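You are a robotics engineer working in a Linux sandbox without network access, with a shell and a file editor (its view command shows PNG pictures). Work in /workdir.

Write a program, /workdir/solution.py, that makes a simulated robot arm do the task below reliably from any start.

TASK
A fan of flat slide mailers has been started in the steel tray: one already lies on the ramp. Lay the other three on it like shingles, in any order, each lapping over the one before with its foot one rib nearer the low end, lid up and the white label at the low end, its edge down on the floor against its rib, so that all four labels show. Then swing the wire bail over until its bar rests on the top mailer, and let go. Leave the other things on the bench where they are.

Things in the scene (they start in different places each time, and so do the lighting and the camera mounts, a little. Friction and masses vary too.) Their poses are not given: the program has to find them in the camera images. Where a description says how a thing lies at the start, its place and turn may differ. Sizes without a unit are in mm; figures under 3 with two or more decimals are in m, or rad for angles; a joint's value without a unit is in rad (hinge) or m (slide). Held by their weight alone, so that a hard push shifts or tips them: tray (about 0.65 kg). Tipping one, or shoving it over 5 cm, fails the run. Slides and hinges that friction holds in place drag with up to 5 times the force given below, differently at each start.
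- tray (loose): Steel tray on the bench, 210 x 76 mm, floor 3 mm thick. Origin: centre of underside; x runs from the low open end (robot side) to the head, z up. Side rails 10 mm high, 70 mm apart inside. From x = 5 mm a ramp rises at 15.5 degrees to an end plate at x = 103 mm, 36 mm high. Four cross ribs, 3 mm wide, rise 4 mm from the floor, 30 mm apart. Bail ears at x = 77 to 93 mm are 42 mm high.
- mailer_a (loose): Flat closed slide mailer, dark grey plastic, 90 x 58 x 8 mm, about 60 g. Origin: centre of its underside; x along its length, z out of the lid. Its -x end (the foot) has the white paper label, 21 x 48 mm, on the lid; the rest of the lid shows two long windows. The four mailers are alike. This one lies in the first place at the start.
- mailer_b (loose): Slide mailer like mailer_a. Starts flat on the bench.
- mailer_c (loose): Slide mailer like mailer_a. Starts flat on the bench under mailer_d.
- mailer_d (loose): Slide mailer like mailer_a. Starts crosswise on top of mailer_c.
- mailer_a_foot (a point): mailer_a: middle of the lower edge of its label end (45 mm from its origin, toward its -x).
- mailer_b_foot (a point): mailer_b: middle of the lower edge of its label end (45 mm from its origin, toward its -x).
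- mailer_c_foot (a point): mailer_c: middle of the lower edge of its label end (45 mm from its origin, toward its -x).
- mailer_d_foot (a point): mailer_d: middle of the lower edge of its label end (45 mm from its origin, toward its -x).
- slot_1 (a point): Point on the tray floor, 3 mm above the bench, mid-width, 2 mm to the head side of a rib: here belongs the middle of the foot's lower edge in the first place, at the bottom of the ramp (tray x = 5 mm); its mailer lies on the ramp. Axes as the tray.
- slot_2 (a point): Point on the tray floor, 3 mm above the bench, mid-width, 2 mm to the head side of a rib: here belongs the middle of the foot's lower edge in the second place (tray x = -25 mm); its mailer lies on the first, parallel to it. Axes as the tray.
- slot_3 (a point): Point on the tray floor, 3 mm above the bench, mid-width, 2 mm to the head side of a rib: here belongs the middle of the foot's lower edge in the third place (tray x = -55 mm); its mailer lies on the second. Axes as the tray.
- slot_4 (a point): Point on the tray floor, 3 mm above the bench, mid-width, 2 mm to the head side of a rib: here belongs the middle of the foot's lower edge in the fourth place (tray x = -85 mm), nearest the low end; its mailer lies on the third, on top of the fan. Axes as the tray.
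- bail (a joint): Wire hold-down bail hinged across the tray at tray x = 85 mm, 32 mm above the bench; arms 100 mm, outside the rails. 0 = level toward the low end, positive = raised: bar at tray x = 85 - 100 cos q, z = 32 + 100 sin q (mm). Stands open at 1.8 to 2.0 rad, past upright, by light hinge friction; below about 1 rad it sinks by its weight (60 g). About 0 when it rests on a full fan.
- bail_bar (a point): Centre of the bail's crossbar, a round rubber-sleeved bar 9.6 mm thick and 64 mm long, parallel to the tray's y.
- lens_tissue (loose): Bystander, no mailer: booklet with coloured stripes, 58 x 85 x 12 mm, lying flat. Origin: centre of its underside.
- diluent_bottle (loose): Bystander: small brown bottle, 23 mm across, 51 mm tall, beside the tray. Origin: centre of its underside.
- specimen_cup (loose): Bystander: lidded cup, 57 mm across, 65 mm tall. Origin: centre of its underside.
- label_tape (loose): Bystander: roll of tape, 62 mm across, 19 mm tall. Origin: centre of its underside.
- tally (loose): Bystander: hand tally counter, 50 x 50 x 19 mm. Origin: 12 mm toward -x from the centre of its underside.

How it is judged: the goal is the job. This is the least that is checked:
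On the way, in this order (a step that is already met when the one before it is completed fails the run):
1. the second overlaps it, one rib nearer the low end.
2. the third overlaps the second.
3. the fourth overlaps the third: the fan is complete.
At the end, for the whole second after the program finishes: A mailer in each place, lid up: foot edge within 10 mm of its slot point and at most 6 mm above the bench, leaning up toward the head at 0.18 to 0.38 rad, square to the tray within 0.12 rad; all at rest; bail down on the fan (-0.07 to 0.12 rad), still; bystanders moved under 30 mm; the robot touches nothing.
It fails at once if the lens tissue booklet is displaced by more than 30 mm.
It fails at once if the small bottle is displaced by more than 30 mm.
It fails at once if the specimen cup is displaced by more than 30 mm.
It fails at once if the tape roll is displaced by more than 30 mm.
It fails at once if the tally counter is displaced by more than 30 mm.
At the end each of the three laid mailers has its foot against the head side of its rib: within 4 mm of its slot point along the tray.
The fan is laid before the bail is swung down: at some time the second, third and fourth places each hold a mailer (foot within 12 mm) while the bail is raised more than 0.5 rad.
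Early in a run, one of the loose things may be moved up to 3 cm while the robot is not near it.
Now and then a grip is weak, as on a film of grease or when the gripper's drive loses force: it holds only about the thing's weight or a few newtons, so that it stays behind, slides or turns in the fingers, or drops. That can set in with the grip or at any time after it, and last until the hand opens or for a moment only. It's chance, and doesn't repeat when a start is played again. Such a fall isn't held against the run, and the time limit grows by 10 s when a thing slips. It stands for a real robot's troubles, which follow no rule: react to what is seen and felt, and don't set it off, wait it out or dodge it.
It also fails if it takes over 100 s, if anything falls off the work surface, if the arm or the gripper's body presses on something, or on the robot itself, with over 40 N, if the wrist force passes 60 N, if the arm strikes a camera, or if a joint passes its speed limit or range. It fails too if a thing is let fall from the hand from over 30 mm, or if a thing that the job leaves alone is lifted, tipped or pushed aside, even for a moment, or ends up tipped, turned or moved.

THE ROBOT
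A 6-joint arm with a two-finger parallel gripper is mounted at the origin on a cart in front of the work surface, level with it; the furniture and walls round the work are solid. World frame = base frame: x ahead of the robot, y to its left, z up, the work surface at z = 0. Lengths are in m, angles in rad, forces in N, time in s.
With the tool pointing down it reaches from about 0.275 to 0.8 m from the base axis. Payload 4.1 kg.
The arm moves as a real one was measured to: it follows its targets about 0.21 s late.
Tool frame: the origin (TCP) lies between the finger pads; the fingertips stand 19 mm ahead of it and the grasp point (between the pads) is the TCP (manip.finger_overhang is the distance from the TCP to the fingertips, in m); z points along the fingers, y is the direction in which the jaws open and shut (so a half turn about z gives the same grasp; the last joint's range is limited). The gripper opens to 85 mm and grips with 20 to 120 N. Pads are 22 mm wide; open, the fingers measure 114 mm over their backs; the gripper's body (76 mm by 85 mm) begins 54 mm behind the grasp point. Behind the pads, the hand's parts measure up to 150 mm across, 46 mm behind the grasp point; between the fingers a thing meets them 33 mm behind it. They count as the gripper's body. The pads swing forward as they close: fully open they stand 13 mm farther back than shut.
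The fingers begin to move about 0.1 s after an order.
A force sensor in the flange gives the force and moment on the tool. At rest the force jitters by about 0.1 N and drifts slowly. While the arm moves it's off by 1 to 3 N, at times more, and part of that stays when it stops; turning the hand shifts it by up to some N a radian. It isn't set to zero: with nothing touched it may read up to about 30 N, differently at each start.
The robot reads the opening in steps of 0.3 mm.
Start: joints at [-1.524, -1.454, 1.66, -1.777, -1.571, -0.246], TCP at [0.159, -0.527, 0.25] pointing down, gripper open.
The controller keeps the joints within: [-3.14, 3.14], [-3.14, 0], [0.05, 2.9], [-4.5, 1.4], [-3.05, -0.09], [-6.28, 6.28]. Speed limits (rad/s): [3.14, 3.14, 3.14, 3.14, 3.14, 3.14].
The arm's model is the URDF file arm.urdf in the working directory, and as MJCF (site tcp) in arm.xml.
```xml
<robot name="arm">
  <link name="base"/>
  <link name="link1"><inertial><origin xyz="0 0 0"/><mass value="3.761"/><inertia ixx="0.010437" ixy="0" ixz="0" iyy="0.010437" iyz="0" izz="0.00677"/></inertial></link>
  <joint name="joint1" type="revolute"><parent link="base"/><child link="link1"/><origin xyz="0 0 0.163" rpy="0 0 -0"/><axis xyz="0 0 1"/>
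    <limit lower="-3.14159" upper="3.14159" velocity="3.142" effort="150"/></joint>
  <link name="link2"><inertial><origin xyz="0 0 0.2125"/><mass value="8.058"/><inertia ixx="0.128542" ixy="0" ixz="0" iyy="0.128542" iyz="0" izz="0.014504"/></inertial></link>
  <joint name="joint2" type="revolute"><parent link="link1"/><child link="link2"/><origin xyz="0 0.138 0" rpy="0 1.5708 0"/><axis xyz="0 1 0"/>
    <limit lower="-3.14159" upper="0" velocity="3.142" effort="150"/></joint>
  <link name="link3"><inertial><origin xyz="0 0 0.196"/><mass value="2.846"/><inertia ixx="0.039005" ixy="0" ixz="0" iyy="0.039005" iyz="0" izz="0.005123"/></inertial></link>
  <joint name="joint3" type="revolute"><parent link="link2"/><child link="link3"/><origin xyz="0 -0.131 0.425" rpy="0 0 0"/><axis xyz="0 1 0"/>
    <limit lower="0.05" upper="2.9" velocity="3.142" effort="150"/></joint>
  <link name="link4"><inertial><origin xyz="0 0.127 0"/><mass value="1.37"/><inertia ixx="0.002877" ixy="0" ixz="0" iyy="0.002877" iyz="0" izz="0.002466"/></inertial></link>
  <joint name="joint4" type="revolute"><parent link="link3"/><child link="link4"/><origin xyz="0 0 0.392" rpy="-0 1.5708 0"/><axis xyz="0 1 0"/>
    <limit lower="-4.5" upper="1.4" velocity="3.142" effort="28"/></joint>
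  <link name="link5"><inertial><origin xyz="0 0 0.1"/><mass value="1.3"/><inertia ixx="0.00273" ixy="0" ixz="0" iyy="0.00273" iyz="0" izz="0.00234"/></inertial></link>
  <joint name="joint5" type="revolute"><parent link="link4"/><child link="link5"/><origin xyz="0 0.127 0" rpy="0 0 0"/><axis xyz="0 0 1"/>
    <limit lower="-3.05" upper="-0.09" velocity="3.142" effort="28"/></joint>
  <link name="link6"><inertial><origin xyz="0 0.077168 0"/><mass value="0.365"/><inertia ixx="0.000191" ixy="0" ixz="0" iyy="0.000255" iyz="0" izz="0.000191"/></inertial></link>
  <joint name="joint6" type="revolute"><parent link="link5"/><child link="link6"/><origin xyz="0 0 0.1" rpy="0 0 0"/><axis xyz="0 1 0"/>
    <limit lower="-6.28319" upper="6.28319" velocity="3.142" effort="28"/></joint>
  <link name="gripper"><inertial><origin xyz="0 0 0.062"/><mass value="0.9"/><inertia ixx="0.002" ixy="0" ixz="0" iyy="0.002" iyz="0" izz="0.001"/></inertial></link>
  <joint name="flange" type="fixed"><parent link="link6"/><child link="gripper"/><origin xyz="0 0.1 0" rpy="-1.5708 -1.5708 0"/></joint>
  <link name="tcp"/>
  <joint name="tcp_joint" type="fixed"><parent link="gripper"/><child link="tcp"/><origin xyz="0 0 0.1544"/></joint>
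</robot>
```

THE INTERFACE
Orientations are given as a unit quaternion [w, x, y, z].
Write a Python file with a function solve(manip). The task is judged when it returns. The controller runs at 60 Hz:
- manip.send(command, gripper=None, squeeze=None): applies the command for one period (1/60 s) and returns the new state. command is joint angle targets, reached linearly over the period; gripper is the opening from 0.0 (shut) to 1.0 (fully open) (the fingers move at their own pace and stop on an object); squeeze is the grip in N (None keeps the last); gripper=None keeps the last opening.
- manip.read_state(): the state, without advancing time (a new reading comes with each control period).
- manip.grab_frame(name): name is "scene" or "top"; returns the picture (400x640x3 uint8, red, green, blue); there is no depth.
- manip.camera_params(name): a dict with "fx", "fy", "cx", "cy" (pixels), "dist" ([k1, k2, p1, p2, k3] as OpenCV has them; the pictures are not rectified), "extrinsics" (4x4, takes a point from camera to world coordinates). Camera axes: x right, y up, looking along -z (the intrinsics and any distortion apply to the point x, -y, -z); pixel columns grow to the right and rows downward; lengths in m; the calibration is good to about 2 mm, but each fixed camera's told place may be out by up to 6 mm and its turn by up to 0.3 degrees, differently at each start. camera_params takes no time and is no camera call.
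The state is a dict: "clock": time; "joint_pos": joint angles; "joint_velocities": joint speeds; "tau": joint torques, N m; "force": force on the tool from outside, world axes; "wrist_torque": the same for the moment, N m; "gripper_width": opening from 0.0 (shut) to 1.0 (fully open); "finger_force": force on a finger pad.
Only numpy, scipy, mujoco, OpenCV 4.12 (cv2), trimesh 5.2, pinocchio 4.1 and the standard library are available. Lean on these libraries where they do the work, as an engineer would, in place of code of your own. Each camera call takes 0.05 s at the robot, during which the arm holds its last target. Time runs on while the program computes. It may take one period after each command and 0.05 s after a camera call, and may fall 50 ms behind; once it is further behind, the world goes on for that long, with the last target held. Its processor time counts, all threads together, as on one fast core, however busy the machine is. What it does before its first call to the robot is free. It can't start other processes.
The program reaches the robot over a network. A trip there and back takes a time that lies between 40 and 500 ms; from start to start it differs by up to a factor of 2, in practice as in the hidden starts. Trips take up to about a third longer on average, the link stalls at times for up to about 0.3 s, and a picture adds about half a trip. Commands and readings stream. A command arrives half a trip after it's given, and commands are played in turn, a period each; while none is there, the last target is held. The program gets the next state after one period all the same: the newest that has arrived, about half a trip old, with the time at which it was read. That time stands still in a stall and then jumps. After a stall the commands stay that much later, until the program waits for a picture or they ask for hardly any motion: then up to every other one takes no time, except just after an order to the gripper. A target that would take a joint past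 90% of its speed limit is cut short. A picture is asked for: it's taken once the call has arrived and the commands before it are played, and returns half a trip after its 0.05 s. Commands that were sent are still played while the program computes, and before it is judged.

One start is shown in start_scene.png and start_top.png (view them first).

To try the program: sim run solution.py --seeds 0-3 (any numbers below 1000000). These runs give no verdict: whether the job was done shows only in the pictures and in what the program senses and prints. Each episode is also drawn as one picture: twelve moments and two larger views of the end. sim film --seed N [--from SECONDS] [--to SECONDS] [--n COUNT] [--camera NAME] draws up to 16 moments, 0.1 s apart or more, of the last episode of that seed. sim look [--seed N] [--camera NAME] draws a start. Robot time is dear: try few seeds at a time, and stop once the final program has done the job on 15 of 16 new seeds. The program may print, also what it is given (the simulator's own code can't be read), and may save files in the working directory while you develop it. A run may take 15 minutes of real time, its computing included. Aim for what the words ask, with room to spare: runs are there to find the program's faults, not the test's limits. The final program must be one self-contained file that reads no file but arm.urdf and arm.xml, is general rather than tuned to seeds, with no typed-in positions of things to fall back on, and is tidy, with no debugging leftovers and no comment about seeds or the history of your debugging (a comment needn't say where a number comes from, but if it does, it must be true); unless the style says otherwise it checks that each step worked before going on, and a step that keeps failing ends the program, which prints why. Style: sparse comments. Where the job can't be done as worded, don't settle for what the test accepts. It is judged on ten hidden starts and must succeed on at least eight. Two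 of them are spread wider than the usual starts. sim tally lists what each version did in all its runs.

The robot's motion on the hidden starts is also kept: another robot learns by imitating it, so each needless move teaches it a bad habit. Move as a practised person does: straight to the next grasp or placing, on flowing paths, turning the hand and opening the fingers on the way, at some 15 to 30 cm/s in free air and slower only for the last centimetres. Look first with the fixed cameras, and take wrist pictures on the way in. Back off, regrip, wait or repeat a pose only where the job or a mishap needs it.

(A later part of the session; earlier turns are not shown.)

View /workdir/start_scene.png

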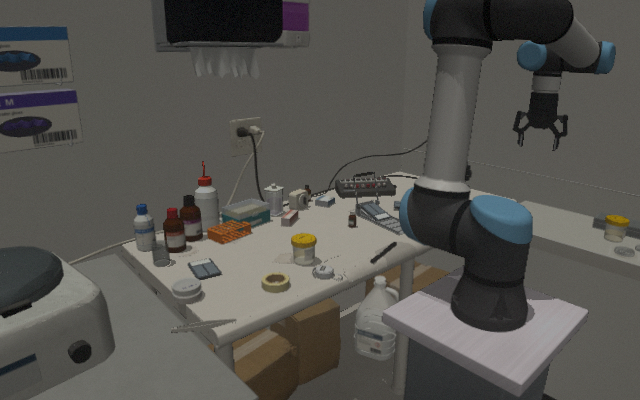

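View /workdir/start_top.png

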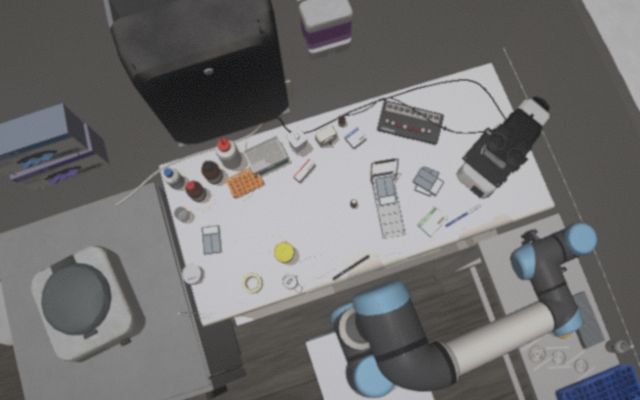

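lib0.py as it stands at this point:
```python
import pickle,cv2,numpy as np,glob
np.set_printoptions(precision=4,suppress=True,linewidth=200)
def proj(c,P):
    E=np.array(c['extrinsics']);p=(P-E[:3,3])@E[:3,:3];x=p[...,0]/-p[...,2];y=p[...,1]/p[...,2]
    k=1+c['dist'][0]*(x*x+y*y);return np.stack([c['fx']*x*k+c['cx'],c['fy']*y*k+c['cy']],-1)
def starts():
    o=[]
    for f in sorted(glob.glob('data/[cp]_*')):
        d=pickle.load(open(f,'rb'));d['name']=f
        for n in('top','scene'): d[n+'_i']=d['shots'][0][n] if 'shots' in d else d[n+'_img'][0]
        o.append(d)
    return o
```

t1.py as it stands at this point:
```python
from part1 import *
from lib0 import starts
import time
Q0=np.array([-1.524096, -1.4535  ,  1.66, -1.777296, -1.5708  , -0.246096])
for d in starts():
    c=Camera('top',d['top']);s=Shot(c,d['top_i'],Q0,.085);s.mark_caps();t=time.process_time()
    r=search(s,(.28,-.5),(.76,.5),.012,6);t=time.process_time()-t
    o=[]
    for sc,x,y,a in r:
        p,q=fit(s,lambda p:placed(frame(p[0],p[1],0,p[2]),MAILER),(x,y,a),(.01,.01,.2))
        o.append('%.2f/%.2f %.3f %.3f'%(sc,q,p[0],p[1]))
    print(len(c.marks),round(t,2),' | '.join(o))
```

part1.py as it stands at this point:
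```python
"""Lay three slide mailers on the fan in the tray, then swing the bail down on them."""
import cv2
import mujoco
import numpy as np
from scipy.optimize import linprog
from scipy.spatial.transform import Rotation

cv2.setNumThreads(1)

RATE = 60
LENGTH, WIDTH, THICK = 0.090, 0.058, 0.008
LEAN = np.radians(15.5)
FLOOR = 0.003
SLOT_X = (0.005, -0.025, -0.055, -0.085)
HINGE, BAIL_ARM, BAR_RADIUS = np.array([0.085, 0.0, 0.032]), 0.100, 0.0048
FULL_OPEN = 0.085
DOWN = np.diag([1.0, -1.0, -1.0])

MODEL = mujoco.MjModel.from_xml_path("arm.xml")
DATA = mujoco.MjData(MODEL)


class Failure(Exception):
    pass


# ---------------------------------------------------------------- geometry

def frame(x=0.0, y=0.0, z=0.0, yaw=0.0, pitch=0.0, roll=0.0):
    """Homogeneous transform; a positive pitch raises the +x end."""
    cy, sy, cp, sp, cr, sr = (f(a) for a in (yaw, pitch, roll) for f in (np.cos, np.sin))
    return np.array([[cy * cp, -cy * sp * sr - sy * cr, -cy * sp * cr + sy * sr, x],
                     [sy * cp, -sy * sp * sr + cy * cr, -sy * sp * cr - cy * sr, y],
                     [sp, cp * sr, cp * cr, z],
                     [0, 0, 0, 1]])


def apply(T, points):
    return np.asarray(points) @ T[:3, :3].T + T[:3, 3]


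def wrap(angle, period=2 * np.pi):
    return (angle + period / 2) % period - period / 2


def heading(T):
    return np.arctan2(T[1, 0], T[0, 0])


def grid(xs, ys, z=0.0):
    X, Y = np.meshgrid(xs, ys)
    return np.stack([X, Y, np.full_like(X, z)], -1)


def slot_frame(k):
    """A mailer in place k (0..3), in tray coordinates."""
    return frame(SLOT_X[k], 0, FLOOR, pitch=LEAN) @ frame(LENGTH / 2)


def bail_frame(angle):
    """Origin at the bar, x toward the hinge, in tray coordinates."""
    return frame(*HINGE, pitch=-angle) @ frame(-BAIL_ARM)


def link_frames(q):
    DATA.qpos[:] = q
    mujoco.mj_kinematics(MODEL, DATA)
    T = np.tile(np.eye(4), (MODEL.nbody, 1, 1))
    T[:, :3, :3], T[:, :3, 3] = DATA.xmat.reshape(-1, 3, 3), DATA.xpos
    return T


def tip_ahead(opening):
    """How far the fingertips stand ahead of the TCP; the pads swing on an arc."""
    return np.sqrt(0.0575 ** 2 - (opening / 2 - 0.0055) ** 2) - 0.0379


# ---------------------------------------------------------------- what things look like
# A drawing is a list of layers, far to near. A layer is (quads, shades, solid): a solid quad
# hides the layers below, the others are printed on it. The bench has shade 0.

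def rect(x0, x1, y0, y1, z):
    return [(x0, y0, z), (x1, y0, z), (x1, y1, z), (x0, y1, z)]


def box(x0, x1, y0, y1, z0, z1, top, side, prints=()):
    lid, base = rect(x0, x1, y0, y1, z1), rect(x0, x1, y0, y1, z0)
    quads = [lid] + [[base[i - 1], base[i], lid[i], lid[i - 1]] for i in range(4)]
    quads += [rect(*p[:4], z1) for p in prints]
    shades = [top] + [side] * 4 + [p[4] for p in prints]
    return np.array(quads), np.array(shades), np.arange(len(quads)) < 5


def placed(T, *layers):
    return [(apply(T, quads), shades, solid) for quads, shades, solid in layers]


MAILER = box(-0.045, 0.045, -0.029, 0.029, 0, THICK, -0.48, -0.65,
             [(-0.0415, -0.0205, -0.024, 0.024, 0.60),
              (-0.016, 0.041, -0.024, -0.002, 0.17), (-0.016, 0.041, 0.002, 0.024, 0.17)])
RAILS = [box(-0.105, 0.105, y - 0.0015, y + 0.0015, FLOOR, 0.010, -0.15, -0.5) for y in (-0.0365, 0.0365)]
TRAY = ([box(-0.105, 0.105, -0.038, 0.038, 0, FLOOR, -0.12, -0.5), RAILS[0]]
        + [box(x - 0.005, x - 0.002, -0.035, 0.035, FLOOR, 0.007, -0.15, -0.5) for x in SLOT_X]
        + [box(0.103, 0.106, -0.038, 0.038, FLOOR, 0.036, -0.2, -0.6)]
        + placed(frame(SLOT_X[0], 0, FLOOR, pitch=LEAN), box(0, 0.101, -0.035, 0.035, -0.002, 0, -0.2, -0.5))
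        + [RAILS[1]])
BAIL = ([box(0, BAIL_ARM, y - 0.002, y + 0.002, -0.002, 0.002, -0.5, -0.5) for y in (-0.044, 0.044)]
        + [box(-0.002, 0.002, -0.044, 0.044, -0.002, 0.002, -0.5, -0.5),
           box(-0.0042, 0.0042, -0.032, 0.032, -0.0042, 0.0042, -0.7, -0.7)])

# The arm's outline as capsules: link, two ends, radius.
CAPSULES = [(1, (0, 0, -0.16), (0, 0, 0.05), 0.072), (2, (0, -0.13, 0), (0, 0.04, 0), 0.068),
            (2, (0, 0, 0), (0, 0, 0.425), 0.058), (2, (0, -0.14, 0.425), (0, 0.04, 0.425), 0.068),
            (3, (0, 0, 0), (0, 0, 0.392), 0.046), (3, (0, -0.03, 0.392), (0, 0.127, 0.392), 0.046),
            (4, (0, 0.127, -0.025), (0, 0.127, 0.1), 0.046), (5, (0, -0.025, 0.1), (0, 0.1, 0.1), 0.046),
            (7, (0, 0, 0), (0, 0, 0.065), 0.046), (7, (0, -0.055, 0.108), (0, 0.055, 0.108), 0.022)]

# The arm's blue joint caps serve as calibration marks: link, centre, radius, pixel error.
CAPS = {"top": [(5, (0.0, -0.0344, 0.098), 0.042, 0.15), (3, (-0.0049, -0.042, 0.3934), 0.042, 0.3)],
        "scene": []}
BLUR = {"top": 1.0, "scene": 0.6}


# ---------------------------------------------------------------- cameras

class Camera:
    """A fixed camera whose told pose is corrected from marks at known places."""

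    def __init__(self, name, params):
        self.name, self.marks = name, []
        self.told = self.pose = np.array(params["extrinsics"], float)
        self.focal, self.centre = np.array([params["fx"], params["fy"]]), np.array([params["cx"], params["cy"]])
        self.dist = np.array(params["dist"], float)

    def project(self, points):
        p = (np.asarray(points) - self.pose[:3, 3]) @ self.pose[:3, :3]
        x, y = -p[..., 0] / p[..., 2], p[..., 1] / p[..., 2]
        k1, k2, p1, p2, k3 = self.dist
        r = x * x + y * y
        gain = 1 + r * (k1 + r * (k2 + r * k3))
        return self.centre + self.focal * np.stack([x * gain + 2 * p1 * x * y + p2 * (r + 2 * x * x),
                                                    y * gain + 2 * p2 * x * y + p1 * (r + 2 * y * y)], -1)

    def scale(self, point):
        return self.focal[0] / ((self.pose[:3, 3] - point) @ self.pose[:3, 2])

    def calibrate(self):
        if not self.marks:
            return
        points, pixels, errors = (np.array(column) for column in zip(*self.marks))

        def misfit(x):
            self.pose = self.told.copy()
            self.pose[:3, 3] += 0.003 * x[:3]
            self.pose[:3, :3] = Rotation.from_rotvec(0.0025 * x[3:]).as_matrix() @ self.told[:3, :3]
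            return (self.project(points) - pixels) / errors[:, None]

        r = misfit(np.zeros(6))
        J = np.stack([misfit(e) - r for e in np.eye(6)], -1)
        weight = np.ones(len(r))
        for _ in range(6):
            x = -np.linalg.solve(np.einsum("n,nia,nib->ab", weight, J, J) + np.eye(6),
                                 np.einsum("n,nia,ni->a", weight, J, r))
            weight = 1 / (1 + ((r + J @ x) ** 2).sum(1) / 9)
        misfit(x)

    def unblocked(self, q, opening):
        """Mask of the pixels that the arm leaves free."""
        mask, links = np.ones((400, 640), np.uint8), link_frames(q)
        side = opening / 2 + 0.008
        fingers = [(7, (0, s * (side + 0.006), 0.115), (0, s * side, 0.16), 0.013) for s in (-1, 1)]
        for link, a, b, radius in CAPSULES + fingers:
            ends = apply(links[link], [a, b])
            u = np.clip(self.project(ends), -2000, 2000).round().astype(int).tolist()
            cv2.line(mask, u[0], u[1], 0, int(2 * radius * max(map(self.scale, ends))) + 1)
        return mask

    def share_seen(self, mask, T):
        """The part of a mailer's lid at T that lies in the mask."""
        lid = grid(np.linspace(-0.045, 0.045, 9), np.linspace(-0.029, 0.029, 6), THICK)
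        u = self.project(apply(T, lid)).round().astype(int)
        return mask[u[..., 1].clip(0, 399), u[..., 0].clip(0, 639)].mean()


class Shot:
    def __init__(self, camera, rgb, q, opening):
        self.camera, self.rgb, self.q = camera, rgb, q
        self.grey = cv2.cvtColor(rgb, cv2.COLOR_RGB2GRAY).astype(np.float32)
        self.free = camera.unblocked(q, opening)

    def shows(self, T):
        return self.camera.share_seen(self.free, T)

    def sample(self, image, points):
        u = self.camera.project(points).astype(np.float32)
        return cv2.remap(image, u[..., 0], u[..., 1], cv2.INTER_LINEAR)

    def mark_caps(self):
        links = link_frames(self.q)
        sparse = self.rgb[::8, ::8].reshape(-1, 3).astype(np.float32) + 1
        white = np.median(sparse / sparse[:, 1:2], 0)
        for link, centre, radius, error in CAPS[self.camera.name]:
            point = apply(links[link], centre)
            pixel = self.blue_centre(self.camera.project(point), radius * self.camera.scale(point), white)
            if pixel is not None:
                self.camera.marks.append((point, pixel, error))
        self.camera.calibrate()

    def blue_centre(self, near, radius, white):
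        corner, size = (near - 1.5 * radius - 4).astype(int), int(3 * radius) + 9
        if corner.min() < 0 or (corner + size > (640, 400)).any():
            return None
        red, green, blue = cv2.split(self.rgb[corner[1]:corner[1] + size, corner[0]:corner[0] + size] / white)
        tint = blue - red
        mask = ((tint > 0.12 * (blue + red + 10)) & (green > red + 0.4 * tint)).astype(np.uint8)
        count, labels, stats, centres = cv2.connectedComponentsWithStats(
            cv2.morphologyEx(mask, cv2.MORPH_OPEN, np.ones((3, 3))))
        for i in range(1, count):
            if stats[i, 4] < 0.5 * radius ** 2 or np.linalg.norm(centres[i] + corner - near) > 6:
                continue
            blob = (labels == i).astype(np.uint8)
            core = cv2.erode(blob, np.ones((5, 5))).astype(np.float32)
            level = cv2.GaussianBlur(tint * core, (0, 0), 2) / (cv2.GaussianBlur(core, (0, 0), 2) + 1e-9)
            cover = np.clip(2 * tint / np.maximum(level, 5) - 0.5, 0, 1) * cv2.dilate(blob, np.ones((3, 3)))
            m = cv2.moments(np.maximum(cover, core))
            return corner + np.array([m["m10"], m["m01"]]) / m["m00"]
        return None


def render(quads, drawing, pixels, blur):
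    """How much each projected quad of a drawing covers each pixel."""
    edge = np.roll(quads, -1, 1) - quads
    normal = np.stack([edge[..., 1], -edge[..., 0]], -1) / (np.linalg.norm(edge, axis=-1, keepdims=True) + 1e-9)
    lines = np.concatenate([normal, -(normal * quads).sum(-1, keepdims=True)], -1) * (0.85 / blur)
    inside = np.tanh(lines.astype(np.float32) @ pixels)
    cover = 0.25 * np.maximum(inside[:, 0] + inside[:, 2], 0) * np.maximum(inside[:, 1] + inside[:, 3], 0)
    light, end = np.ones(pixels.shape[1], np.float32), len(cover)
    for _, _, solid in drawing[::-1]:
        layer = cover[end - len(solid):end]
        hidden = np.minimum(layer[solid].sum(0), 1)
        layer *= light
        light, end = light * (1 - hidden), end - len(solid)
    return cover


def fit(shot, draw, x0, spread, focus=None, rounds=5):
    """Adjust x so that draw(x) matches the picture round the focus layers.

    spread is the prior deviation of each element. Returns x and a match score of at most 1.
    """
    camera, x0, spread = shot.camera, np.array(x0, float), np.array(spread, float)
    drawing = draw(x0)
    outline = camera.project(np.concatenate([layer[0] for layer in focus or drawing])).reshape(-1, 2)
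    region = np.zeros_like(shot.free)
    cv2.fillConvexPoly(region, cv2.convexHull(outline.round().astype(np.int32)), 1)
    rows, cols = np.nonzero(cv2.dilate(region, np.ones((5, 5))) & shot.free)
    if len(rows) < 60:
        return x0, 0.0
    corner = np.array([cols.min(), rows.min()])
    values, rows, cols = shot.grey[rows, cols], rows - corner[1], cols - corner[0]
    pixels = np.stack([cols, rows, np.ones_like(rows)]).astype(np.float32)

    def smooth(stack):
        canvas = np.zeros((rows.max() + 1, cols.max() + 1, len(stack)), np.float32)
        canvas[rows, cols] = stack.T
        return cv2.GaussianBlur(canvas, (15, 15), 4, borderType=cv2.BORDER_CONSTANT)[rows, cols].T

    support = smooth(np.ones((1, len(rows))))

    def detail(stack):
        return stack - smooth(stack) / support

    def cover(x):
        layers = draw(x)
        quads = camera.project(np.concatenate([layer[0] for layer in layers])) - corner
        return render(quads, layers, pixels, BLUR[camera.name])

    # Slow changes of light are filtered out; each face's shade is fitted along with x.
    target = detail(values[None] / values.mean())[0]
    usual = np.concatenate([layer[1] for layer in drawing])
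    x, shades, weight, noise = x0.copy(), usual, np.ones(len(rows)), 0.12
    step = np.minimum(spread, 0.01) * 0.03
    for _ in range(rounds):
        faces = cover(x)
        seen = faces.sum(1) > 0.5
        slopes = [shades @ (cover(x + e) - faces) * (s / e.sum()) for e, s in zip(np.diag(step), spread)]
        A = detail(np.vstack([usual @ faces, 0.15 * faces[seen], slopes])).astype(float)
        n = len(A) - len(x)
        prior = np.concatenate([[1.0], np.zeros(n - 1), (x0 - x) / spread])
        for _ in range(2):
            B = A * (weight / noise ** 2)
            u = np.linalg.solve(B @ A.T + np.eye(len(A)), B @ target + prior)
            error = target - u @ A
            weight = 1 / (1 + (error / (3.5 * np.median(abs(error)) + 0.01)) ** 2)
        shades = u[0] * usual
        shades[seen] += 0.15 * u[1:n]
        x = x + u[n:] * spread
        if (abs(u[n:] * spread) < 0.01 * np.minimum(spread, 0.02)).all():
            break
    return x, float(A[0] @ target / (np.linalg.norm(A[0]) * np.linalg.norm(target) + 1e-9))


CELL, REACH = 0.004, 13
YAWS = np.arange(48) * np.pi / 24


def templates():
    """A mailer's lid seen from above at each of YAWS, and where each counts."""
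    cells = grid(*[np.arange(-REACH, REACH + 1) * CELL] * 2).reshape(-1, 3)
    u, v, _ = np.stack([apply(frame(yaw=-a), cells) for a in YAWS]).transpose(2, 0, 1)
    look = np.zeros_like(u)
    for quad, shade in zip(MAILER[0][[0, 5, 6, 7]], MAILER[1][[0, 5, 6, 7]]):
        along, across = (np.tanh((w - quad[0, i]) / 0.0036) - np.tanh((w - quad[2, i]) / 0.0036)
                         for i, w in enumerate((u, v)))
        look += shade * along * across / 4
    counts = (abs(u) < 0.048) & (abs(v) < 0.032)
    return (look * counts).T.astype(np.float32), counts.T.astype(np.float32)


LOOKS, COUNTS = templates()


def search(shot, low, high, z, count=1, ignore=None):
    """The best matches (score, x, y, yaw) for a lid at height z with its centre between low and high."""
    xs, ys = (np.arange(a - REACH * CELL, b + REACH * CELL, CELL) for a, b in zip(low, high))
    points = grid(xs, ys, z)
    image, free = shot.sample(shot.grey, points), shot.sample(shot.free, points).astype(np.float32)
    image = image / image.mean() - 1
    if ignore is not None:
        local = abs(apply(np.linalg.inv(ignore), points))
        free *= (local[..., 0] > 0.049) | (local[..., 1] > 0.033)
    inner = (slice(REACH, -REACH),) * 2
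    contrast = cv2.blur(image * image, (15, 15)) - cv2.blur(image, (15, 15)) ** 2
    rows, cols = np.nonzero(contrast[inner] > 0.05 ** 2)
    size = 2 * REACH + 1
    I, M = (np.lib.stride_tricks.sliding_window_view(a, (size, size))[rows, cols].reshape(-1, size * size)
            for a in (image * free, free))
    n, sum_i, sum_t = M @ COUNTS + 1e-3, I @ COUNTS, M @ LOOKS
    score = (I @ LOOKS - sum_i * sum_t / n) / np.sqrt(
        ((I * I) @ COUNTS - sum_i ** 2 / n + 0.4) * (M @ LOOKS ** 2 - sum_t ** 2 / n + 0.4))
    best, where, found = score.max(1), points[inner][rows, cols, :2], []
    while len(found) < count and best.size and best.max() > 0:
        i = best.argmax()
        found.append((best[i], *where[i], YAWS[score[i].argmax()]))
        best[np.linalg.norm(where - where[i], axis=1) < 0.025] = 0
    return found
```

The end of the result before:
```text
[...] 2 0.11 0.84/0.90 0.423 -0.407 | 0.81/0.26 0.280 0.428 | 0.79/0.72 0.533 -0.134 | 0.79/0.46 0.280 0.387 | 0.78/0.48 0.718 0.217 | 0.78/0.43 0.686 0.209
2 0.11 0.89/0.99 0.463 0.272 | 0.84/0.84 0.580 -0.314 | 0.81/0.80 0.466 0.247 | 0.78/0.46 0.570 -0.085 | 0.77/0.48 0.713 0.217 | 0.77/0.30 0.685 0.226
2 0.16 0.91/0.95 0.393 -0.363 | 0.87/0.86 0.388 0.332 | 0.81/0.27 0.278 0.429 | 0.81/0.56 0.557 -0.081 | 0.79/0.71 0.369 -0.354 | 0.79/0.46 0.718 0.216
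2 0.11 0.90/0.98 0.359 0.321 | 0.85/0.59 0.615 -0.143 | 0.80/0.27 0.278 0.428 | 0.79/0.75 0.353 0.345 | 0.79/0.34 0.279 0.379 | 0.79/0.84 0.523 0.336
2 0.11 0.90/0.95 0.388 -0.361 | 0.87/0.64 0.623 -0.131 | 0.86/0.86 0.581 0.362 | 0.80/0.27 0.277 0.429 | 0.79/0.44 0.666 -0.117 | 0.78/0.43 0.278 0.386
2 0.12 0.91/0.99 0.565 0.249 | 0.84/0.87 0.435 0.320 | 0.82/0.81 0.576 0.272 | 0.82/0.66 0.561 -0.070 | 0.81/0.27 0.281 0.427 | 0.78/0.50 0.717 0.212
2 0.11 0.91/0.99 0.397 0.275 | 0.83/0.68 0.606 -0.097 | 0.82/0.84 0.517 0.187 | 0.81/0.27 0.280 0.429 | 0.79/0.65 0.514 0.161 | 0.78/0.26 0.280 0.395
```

```bash
cd /workdir; cat > t2.py <<'E'
from part1 import *
import part1
from lib0 import starts
from scipy.optimize import least_squares
Q0=np.array([-1.524096, -1.4535  ,  1.66, -1.777296, -1.5708  , -0.246096])
np.set_printoptions(precision=4,suppress=True,linewidth=200)
items={'top':[],'scene':[]}
for d in starts():
    c=Camera('top',d['top']);s=Shot(c,d['top_i'],Q0,.085);s.mark_caps()
    sc,x,y,a=search(s,(.32,-.45),(.66,.42),.012,1)[0]
    p,q=fit(s,lambda p:placed(frame(p[0],p[1],0,p[2]),MAILER),(x,y,a),(.01,.01,.2))
    if q>.965:
        items['top'].append((s,p))
        if p[1]>0:
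            s=Shot(Camera('scene',d['scene']),d['scene_i'],Q0,.085)
            p,q=fit(s,lambda p:placed(frame(p[0],p[1],0,p[2]),MAILER),p,(.02,.02,.2),rounds=15);print(q)
            if q>.85:items['scene'].append((s,p))
for name,it in items.items():
  px=[]
  for s,p in it:
    o=s.camera.project(apply(frame(p[0],p[1],0,p[2]),MAILER[0])).reshape(-1,2);m=np.zeros((400,640),np.uint8);cv2.fillConvexPoly(m,cv2.convexHull(o.round().astype(np.int32)),1)
    r,c=np.nonzero(cv2.dilate(m,np.ones((7,7))));px.append((np.stack([c,r,0*r+1.]),s.grey[r,c]))
  def res(x,show=False):
    g=x[:9];out=[];S=[]
    Mm=box(-.045,.045,-.029,.029,0,THICK,0,0,[(g[0],g[0]+g[7],-g[8],g[8],0),(g[1],g[2],-g[3],-g[4],0),(g[1],g[2],g[4],g[3],0)])
    for i,(s,p) in enumerate(it):
        p=p+x[9+3*i:12+3*i];dr=placed(frame(p[0],p[1],0,p[2]),Mm)
        Q=s.camera.project(dr[0][0]);o=px[i][0][:2].mean(1);P=px[i][0].copy();P[:2]-=o[:,None]
        C=render(Q-o,dr,P,g[5]*1000);A=np.vstack([P[2],C[0],C[5],C[6]+C[7],C[1:5],P[:2]]).T
        w=np.linalg.lstsq(A,px[i][1],rcond=1e-4)[0];out.append(A@w-px[i][1]);S.append(np.r_[w[1:8]/w[0]])
    if show:print(np.array(S).round(2))
    return np.concatenate(out)
  x0=np.r_[-.0415,-.016,.041,.024,.002,BLUR[name]/1000,0,.021,.024,np.zeros(3*len(it))]
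  def jac(x):
    r=res(x);return np.stack([(res(x+e)-r)/2e-5 for e in np.eye(len(x))*2e-5],1)
  r=least_squares(res,x0,jac,x_scale=.001,loss='soft_l1',f_scale=5,max_nfev=25);print(name,len(it),r.x[:9]*1000,r.fun.std());res(r.x,True)
E
OMP_NUM_THREADS=1 python3 t2.py
```

```text
0.9539019212077192
0.9689436906005747
0.9591748575918951
0.9674342484452897
0.9500297239873203
0.9739456499790622
top 11 [-41.548  -14.6222  40.0699  23.8106   2.9785   0.9413  -0.3347  21.293   24.0682] 3.1717834198493935
[[-0.54  0.63  0.18 -0.    0.    0.   -0.39]
 [-0.51  0.52  0.2   0.   -0.    0.   -0.6 ]
 [-0.45  0.61  0.17 -0.72 -0.    0.   -0.62]
 [-0.49  0.64  0.16 -0.   -0.35 -0.48  0.  ]
 [-0.45  0.46  0.18 -0.53 -0.    0.   -0.8 ]
 [-0.49  0.62  0.14 -0.3  -0.51 -0.    0.  ]
 [-0.51  0.68  0.16  0.   -0.   -0.52 -0.77]
 [-0.42  0.49  0.14  0.   -0.44 -0.86  0.  ]
 [-0.41  0.44  0.15 -0.5  -0.   -0.   -0.75]
 [-0.48  0.6   0.15 -0.86 -0.   -0.   -0.51]
 [-0.43  0.56  0.17 -0.65  0.   -0.   -0.59]]
scene 6 [-41.9959 -14.4185  40.2295  24.1534   3.9955   0.5294 -90.8115  21.1182  24.1468] 6.9778576895643125
[[-0.53  0.57  0.15 -0.39 -0.   -0.   -0.81]
 [-0.45  0.56  0.1  -0.57 -0.    0.   -0.66]
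 [-0.48  0.59  0.08 -0.75 -0.74 -0.    0.  ]
 [-0.52  0.64  0.13  0.    0.   -0.76 -0.79]
 [-0.46  0.57  0.1   0.    0.   -0.   -0.63]
 [-0.51  0.64  0.13 -0.    0.   -0.82 -0.77]]
```

```bash
cd /workdir; python3 - <<'E'
s=open('part1.py').read()
s=s.replace('''[(-0.0415, -0.0205, -0.024, 0.024, 0.60),
              (-0.016, 0.041, -0.024, -0.002, 0.17), (-0.016, 0.041, 0.002, 0.024, 0.17)])''','''[(-0.0417, -0.0207, -0.024, 0.024, 0.58),
              (-0.0145, 0.040, -0.024, -0.003, 0.16), (-0.0145, 0.040, 0.003, 0.024, 0.16)])''')
s=s.replace('{"top": 1.0, "scene": 0.6}','{"top": 0.94, "scene": 0.55}')
s=s.replace('''def templates():''','''def sharpened(image):
    return image - cv2.GaussianBlur(image, (0, 0), 1.5)


def templates():''')
s=s.replace('''    counts = (abs(u)''','''    look = np.array([sharpened(row.reshape(2 * REACH + 1, -1)).ravel() for row in look])
    counts = (abs(u)''')
s=s.replace("image = image / image.mean() - 1","image = sharpened(image / image.mean())")
s=s.replace('''    contrast = cv2.blur(image * image, (15, 15)) - cv2.blur(image, (15, 15)) ** 2
    rows, cols = np.nonzero(contrast[inner] > 0.05 ** 2)''','''    rows, cols = np.nonzero(cv2.blur(image * image, (15, 15))[inner] > 0.02 ** 2)''')
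s=s.replace("+ 0.4)","+ 0.1)")
open('part1.py','w').write(s)
E
OMP_NUM_THREADS=1 python3 t1.py
```

```text
2 0.23 0.79/0.96 0.440 -0.253 | 0.70/0.82 0.440 0.320 | 0.61/0.56 0.379 -0.257 | 0.58/0.57 0.381 0.332 | 0.56/0.49 0.575 -0.146 | 0.56/0.53 0.306 -0.073
2 0.11 0.78/0.78 0.547 0.393 | 0.71/0.93 0.418 0.203 | 0.68/0.69 0.539 -0.141 | 0.62/0.55 0.546 0.333 | 0.56/0.38 0.477 -0.136 | 0.55/0.75 0.406 0.224
2 0.12 0.73/0.98 0.459 -0.296 | 0.66/0.79 0.600 0.325 | 0.64/0.56 0.412 -0.334 | 0.61/0.60 0.603 -0.157 | 0.55/0.81 0.478 -0.280 | 0.54/0.43 0.543 -0.139
2 0.11 0.74/0.98 0.622 -0.332 | 0.70/0.84 0.434 -0.373 | 0.60/0.59 0.494 -0.389 | 0.59/0.56 0.597 -0.160 | 0.59/0.55 0.588 -0.382 | 0.57/0.45 0.647 -0.009
2 0.11 0.80/0.98 0.433 -0.344 | 0.73/0.54 0.528 -0.214 | 0.70/0.86 0.595 -0.340 | 0.67/0.43 0.466 -0.211 | 0.59/0.41 0.304 -0.188 | 0.58/0.79 0.456 -0.335
2 0.12 0.79/0.97 0.534 -0.325 | 0.66/0.56 0.536 -0.265 | 0.65/0.56 0.536 -0.153 | 0.61/0.58 0.425 -0.362 | 0.61/0.81 0.390 -0.312 | 0.55/0.50 0.307 -0.076
2 0.11 0.82/0.98 0.458 -0.259 | 0.75/0.86 0.493 0.319 | 0.65/0.60 0.515 -0.281 | 0.62/0.55 0.441 0.351 | 0.61/0.51 0.593 -0.179 | 0.61/0.79 0.434 -0.250
2 0.12 0.78/0.98 0.482 0.322 | 0.69/0.66 0.610 -0.109 | 0.66/0.82 0.618 -0.278 | 0.61/0.55 0.448 0.272 | 0.58/0.71 0.307 -0.072 | 0.57/0.82 0.496 0.343
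2 0.11 0.76/0.63 0.586 -0.088 | 0.70/0.97 0.596 -0.260 | 0.63/0.80 0.438 0.191 | 0.62/0.54 0.537 -0.277 | 0.57/0.37 0.524 -0.089 | 0.56/0.56 0.387 0.225
2 0.11 0.74/0.59 0.594 -0.118 | 0.71/0.84 0.606 -0.341 | 0.65/0.94 0.424 0.247 | 0.57/0.51 0.554 -0.372 | 0.56/0.54 0.307 -0.070 | 0.56/0.44 0.647 -0.009
2 0.12 0.81/0.99 0.504 0.316 | 0.72/0.40 0.497 -0.213 | 0.67/0.85 0.511 -0.388 | 0.66/0.58 0.572 -0.392 | 0.65/0.56 0.443 0.311 | 0.58/0.44 0.435 -0.218
2 0.13 0.78/0.97 0.357 -0.280 | 0.67/0.80 0.374 0.263 | 0.62/0.70 0.523 -0.209 | 0.60/0.45 0.335 -0.337 | 0.58/0.91 0.295 -0.093 | 0.58/0.75 0.365 -0.256
2 0.11 0.78/0.96 0.540 0.259 | 0.65/0.82 0.391 0.359 | 0.64/0.58 0.593 -0.185 | 0.61/0.55 0.480 0.252 | 0.55/0.53 0.303 -0.067 | 0.55/0.45 0.643 -0.005
2 0.12 0.72/0.90 0.423 -0.408 | 0.66/0.78 0.533 -0.135 | 0.63/0.81 0.609 -0.270 | 0.60/0.56 0.462 -0.362 | 0.56/0.45 0.647 -0.009 | 0.56/0.45 0.307 -0.071
2 0.12 0.76/0.99 0.464 0.271 | 0.72/0.83 0.580 -0.314 | 0.67/0.57 0.460 0.332 | 0.66/0.46 0.570 -0.085 | 0.58/0.47 0.522 -0.334 | 0.56/0.82 0.466 0.247
2 0.12 0.83/0.95 0.393 -0.363 | 0.76/0.86 0.388 0.332 | 0.66/0.59 0.449 -0.385 | 0.62/0.53 0.557 -0.082 | 0.58/0.72 0.369 -0.354 | 0.55/0.36 0.342 0.372
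2 0.11 0.81/0.98 0.359 0.321 | 0.69/0.86 0.523 0.336 | 0.61/0.53 0.554 -0.136 | 0.61/0.57 0.372 0.263 | 0.60/0.64 0.615 -0.143 | 0.55/0.46 0.500 0.392
2 0.12 0.81/0.95 0.388 -0.361 | 0.71/0.86 0.581 0.362 | 0.69/0.63 0.623 -0.131 | 0.65/0.48 0.561 -0.136 | 0.60/0.59 0.403 -0.302 | 0.58/0.52 0.612 0.310
2 0.12 0.77/0.99 0.565 0.249 | 0.69/0.64 0.561 -0.070 | 0.69/0.87 0.435 0.320 | 0.66/0.55 0.537 0.195 | 0.61/0.52 0.445 0.260 | 0.59/0.82 0.576 0.272
2 0.12 0.82/0.99 0.397 0.275 | 0.69/0.84 0.517 0.186 | 0.68/0.68 0.606 -0.098 | 0.66/0.56 0.522 0.247 | 0.62/0.56 0.404 0.214 | 0.59/0.43 0.647 -0.011
```

```bash
cd /workdir; python3 - <<'E'
s=open('part1.py').read()
s=s.replace("return image - cv2.GaussianBlur(image, (0, 0), 1.5)","return image - 0.75 * cv2.GaussianBlur(image, (0, 0), 2)")
s=s.replace("image = sharpened(image / image.mean())","image = sharpened(image / image.mean() - 1)")
s=s.replace('''    rows, cols = np.nonzero(cv2.blur(image * image, (15, 15))[inner] > 0.02 ** 2)''','''    contrast = cv2.blur(image * image, (15, 15)) - cv2.blur(image, (15, 15)) ** 2
    rows, cols = np.nonzero(contrast[inner] > 0.03 ** 2)''')
s=s.replace('''    return x, float(A[0] @ target / (np.linalg.norm(A[0]) * np.linalg.norm(target) + 1e-9))''','''    inside = cv2.erode(region, np.ones((3, 3)))[rows + corner[1], cols + corner[0]] > 0
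    if inside.sum() < 30:
        return x, 0.0
    pair = np.stack([values, usual @ faces])
    pair = 0.3 * pair + 0.7 * detail(pair)
    return x, float(np.nan_to_num(np.corrcoef(pair[:, inside])[0, 1]))''')
s=s.replace("< 0.025] = 0","< 0.03] = 0")
open('part1.py','w').write(s)
E
OMP_NUM_THREADS=1 python3 t1.py
```

```text
2 0.23 0.80/0.93 0.440 -0.253 | 0.71/0.91 0.440 0.320 | 0.60/0.68 0.319 0.474 | 0.60/0.77 0.575 -0.146 | 0.59/0.73 0.276 0.429 | 0.59/0.62 0.626 0.474
2 0.11 0.78/0.91 0.547 0.393 | 0.72/0.88 0.418 0.203 | 0.72/0.92 0.539 -0.141 | 0.64/0.69 0.631 0.477 | 0.64/0.71 0.317 0.476 | 0.63/0.68 0.402 0.477
2 0.12 0.81/0.99 0.459 -0.296 | 0.72/0.97 0.600 0.325 | 0.67/0.95 0.603 -0.157 | 0.65/0.72 0.543 -0.141 | 0.63/0.75 0.278 0.431 | 0.61/0.66 0.408 0.476
2 0.11 0.80/0.97 0.622 -0.332 | 0.74/0.93 0.434 -0.373 | 0.69/0.81 0.598 -0.157 | 0.63/0.82 0.277 0.432 | 0.61/0.65 0.634 0.476 | 0.60/0.68 0.406 0.476
2 0.12 0.87/0.99 0.433 -0.344 | 0.86/0.95 0.528 -0.214 | 0.78/0.91 0.466 -0.211 | 0.78/0.96 0.595 -0.340 | 0.63/0.79 0.576 -0.216 | 0.60/0.72 0.406 0.475
2 0.12 0.82/0.96 0.534 -0.325 | 0.66/0.84 0.278 0.427 | 0.65/0.87 0.536 -0.153 | 0.65/0.92 0.390 -0.312 | 0.60/0.71 0.321 0.471 | 0.60/0.71 0.751 -0.319
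2 0.11 0.88/0.99 0.458 -0.259 | 0.81/0.98 0.493 0.319 | 0.70/0.95 0.593 -0.179 | 0.67/0.78 0.532 -0.163 | 0.61/0.65 0.404 0.473 | 0.61/0.66 0.634 0.472
2 0.12 0.83/0.97 0.482 0.322 | 0.73/0.91 0.610 -0.109 | 0.69/0.88 0.618 -0.278 | 0.62/0.67 0.635 0.477 | 0.61/0.73 0.752 -0.315 | 0.61/0.71 0.404 0.475
2 0.11 0.83/0.95 0.586 -0.088 | 0.74/0.96 0.596 -0.260 | 0.64/0.80 0.278 0.433 | 0.64/0.85 0.438 0.191 | 0.62/0.69 0.638 0.473 | 0.62/0.74 0.691 0.223
2 0.11 0.80/0.89 0.594 -0.118 | 0.74/0.96 0.606 -0.341 | 0.68/0.91 0.424 0.247 | 0.63/0.79 0.277 0.433 | 0.60/0.65 0.637 0.477 | 0.60/0.66 0.706 0.477
2 0.11 0.87/0.99 0.504 0.316 | 0.82/0.92 0.497 -0.213 | 0.75/0.95 0.511 -0.388 | 0.71/0.88 0.435 -0.215 | 0.65/0.83 0.340 0.088 | 0.64/0.79 0.572 -0.393
2 0.14 0.84/0.99 0.357 -0.280 | 0.76/0.97 0.374 0.263 | 0.72/0.94 0.523 -0.209 | 0.69/0.00 0.295 -0.093 | 0.61/0.81 0.316 -0.065 | 0.60/0.75 0.305 -0.033
2 0.11 0.80/0.93 0.540 0.259 | 0.69/0.89 0.391 0.359 | 0.65/0.87 0.593 -0.185 | 0.60/0.67 0.404 0.479 | 0.60/0.67 0.317 0.478 | 0.60/0.68 0.701 0.479
2 0.11 0.78/0.97 0.423 -0.408 | 0.70/0.91 0.533 -0.135 | 0.66/0.84 0.280 0.429 | 0.65/0.88 0.609 -0.270 | 0.62/0.75 0.279 0.387 | 0.60/0.69 0.409 0.475
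2 0.11 0.82/0.99 0.464 0.271 | 0.79/0.98 0.580 -0.314 | 0.73/0.92 0.570 -0.085 | 0.60/0.74 0.509 -0.072 | 0.60/0.67 0.404 0.474 | 0.59/0.67 0.317 0.474
2 0.12 0.88/0.98 0.393 -0.363 | 0.83/0.99 0.388 0.332 | 0.69/0.95 0.557 -0.082 | 0.66/0.85 0.278 0.429 | 0.65/0.85 0.496 -0.069 | 0.60/0.70 0.408 0.475
2 0.12 0.86/0.98 0.359 0.321 | 0.75/0.93 0.615 -0.143 | 0.74/0.97 0.523 0.336 | 0.67/0.79 0.554 -0.136 | 0.63/0.73 0.278 0.428 | 0.62/0.68 0.636 0.473
2 0.12 0.86/0.99 0.388 -0.361 | 0.80/0.93 0.623 -0.131 | 0.78/0.98 0.581 0.362 | 0.74/0.85 0.561 -0.136 | 0.62/0.75 0.666 -0.117 | 0.61/0.72 0.277 0.429
2 0.13 0.84/0.99 0.565 0.249 | 0.76/0.95 0.561 -0.070 | 0.76/0.98 0.435 0.320 | 0.66/0.79 0.281 0.427 | 0.64/0.86 0.501 -0.054 | 0.60/0.66 0.640 0.473
2 0.12 0.88/0.99 0.397 0.275 | 0.75/0.97 0.517 0.186 | 0.75/0.95 0.606 -0.098 | 0.66/0.81 0.280 0.431 | 0.66/0.76 0.545 -0.088 | 0.61/0.72 0.522 0.247
```

```bash
cd /workdir; cat > t3.py <<'E'
from part1 import *
from lib0 import starts
Q0=np.array([-1.524096, -1.4535  ,  1.66, -1.777296, -1.5708  , -0.246096])
S=starts();rows=[]
for i,pts in ((0,[(.44,-.253),(.44,.32),(.575,-.146)]),(1,[(.547,.393),(.418,.203),(.539,-.141)]),(7,[(.482,.322),(.61,-.109),(.618,-.278)]),(8,[(.586,-.088),(.596,-.26),(.438,.191)]),(13,[(.423,-.408),(.533,-.135),(.609,-.27)])):
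    d=S[i];c=Camera('top',d['top']);s=Shot(c,d['top_i'],Q0,.085);s.mark_caps();r=[]
    for x,y in pts:
        u=c.project([x,y,0]).astype(int);r.append(cv2.resize(s.rgb[u[1]-30:u[1]+30,u[0]-30:u[0]+30],None,fx=6,fy=6,interpolation=cv2.INTER_NEAREST))
    rows.append(np.vstack(r))
cv2.imwrite('m.png',np.hstack(rows)[...,::-1])
E
python3 t3.py
```

View /workdir/m.png

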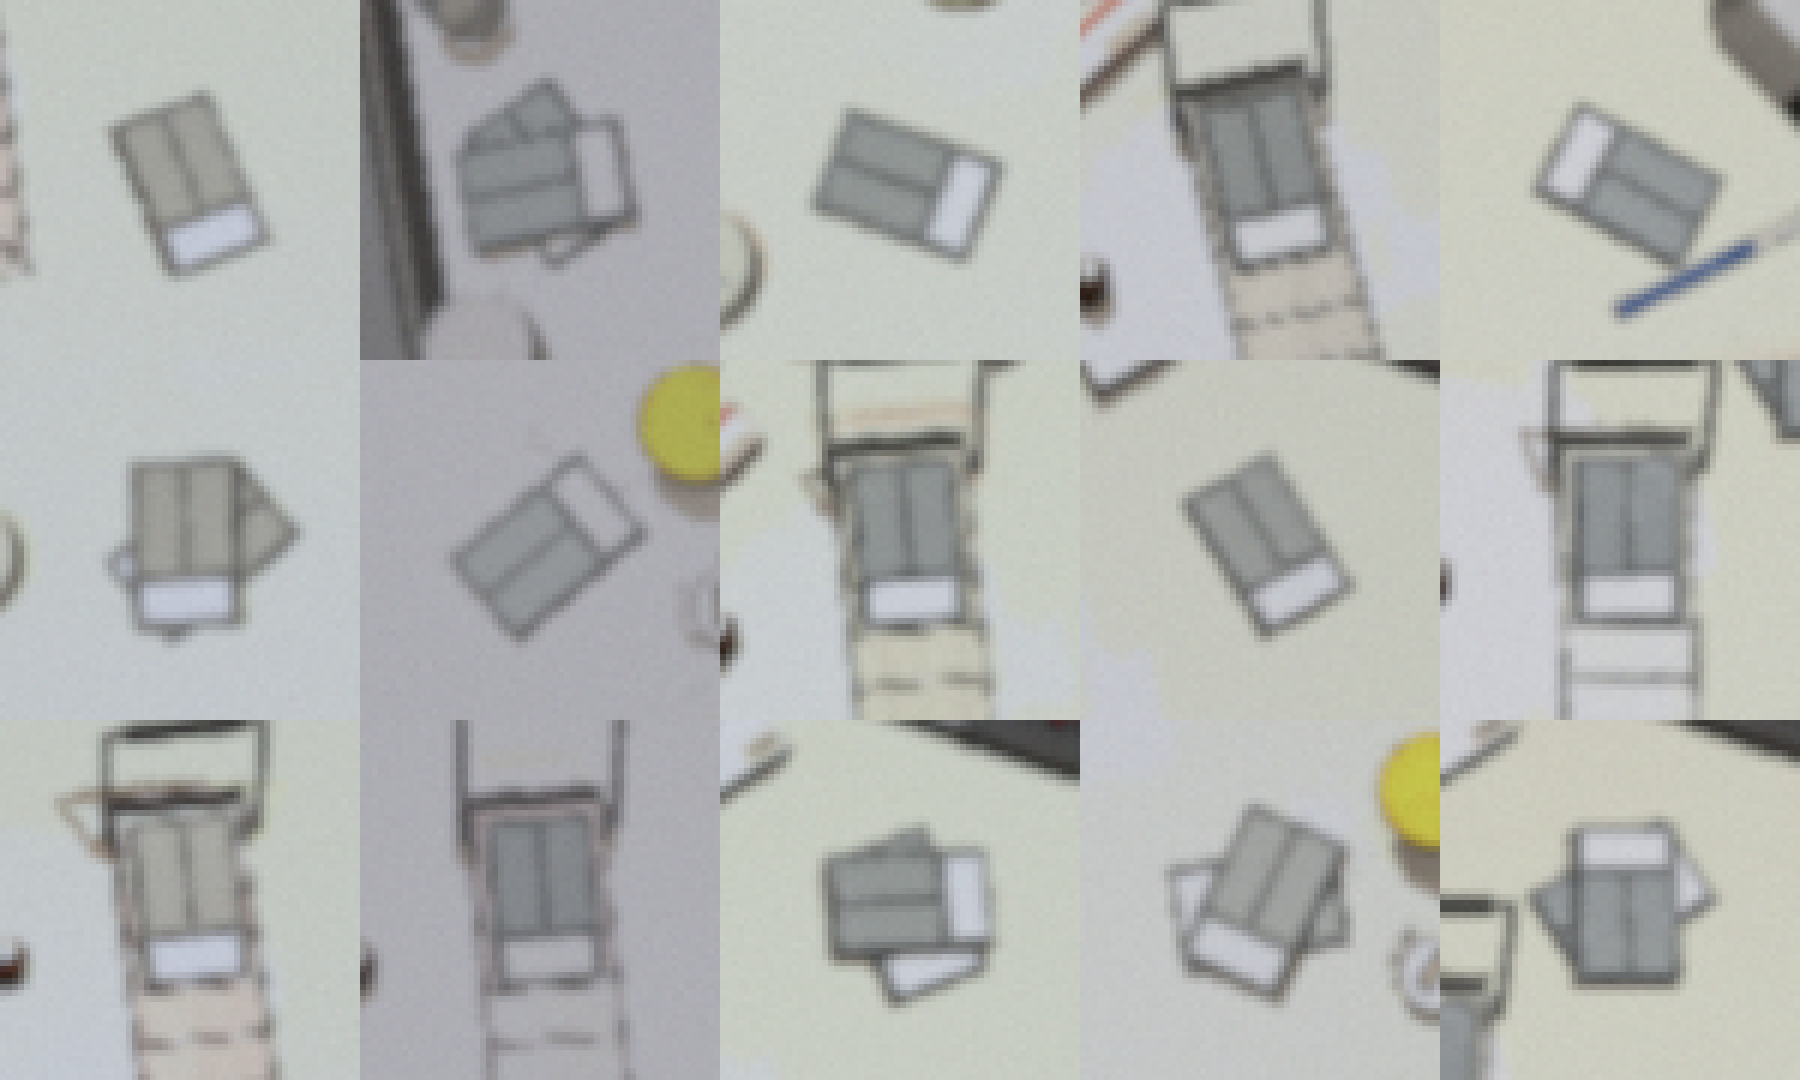

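```bash
cd /workdir; cat > lag.py <<'E'
from lib0 import *
from scipy.optimize import least_squares
from scipy.signal import lfilter
for f in sorted(glob.glob('data/c_*')):
    d=pickle.load(open(f,'rb'));L=d['log'][:100];q=np.array([l[0] for l in L]);t=np.array([l[2]['clock'] for l in L]);m=np.array([l[2]['joint_pos'] for l in L])
    o=[]
    for j in(0,1,2,3,5):
        def res(x):
            tt=np.arange(0,3,.001);u=np.interp(tt,np.arange(100)/60,q[:,j]-q[0,j])
            for tau in x[1:]:a=np.exp(-.001/abs(tau));u=lfilter([1-a],[1,-a],u)
            return np.interp(t-t[0]-x[0],tt,u)-(m[:,j]-q[0,j])
        r=least_squares(res,[.2,.1,.03]);o.append(np.r_[r.x,r.fun.std()].round(3))
    print(*o)
E
python3 lag.py
```

```text
[0.158 0.087 0.087 0.001] [0.153 0.088 0.088 0.   ] [0.149 0.09  0.09  0.   ] [0.142 0.094 0.094 0.   ] [0.158 0.084 0.084 0.   ]
[0.085 0.186 0.186 0.02 ] [0.041 0.155 0.155 0.004] [0.004 0.191 0.191 0.008] [0.003 0.213 0.213 0.006] [0.273 0.098 0.098 0.004]
[0.163 0.085 0.085 0.001] [0.159 0.086 0.086 0.   ] [0.155 0.088 0.088 0.   ] [0.145 0.093 0.093 0.   ] [0.152 0.09  0.09  0.   ]
[0.145 0.154 0.    0.003] [0.128 0.082 0.082 0.001] [0.148 0.121 0.024 0.   ] [0.143 0.155 0.    0.001] [0.146 0.164 0.    0.001]
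[0.166 0.087 0.087 0.001] [0.156 0.09  0.09  0.001] [0.151 0.093 0.093 0.001] [0.142 0.098 0.098 0.   ] [0.147 0.094 0.094 0.   ]
[ 0.157  0.151 -0.     0.003] [0.139 0.08  0.08  0.001] [0.165 0.124 0.013 0.   ] [0.153 0.153 0.001 0.001] [0.139 0.051 0.111 0.   ]
```

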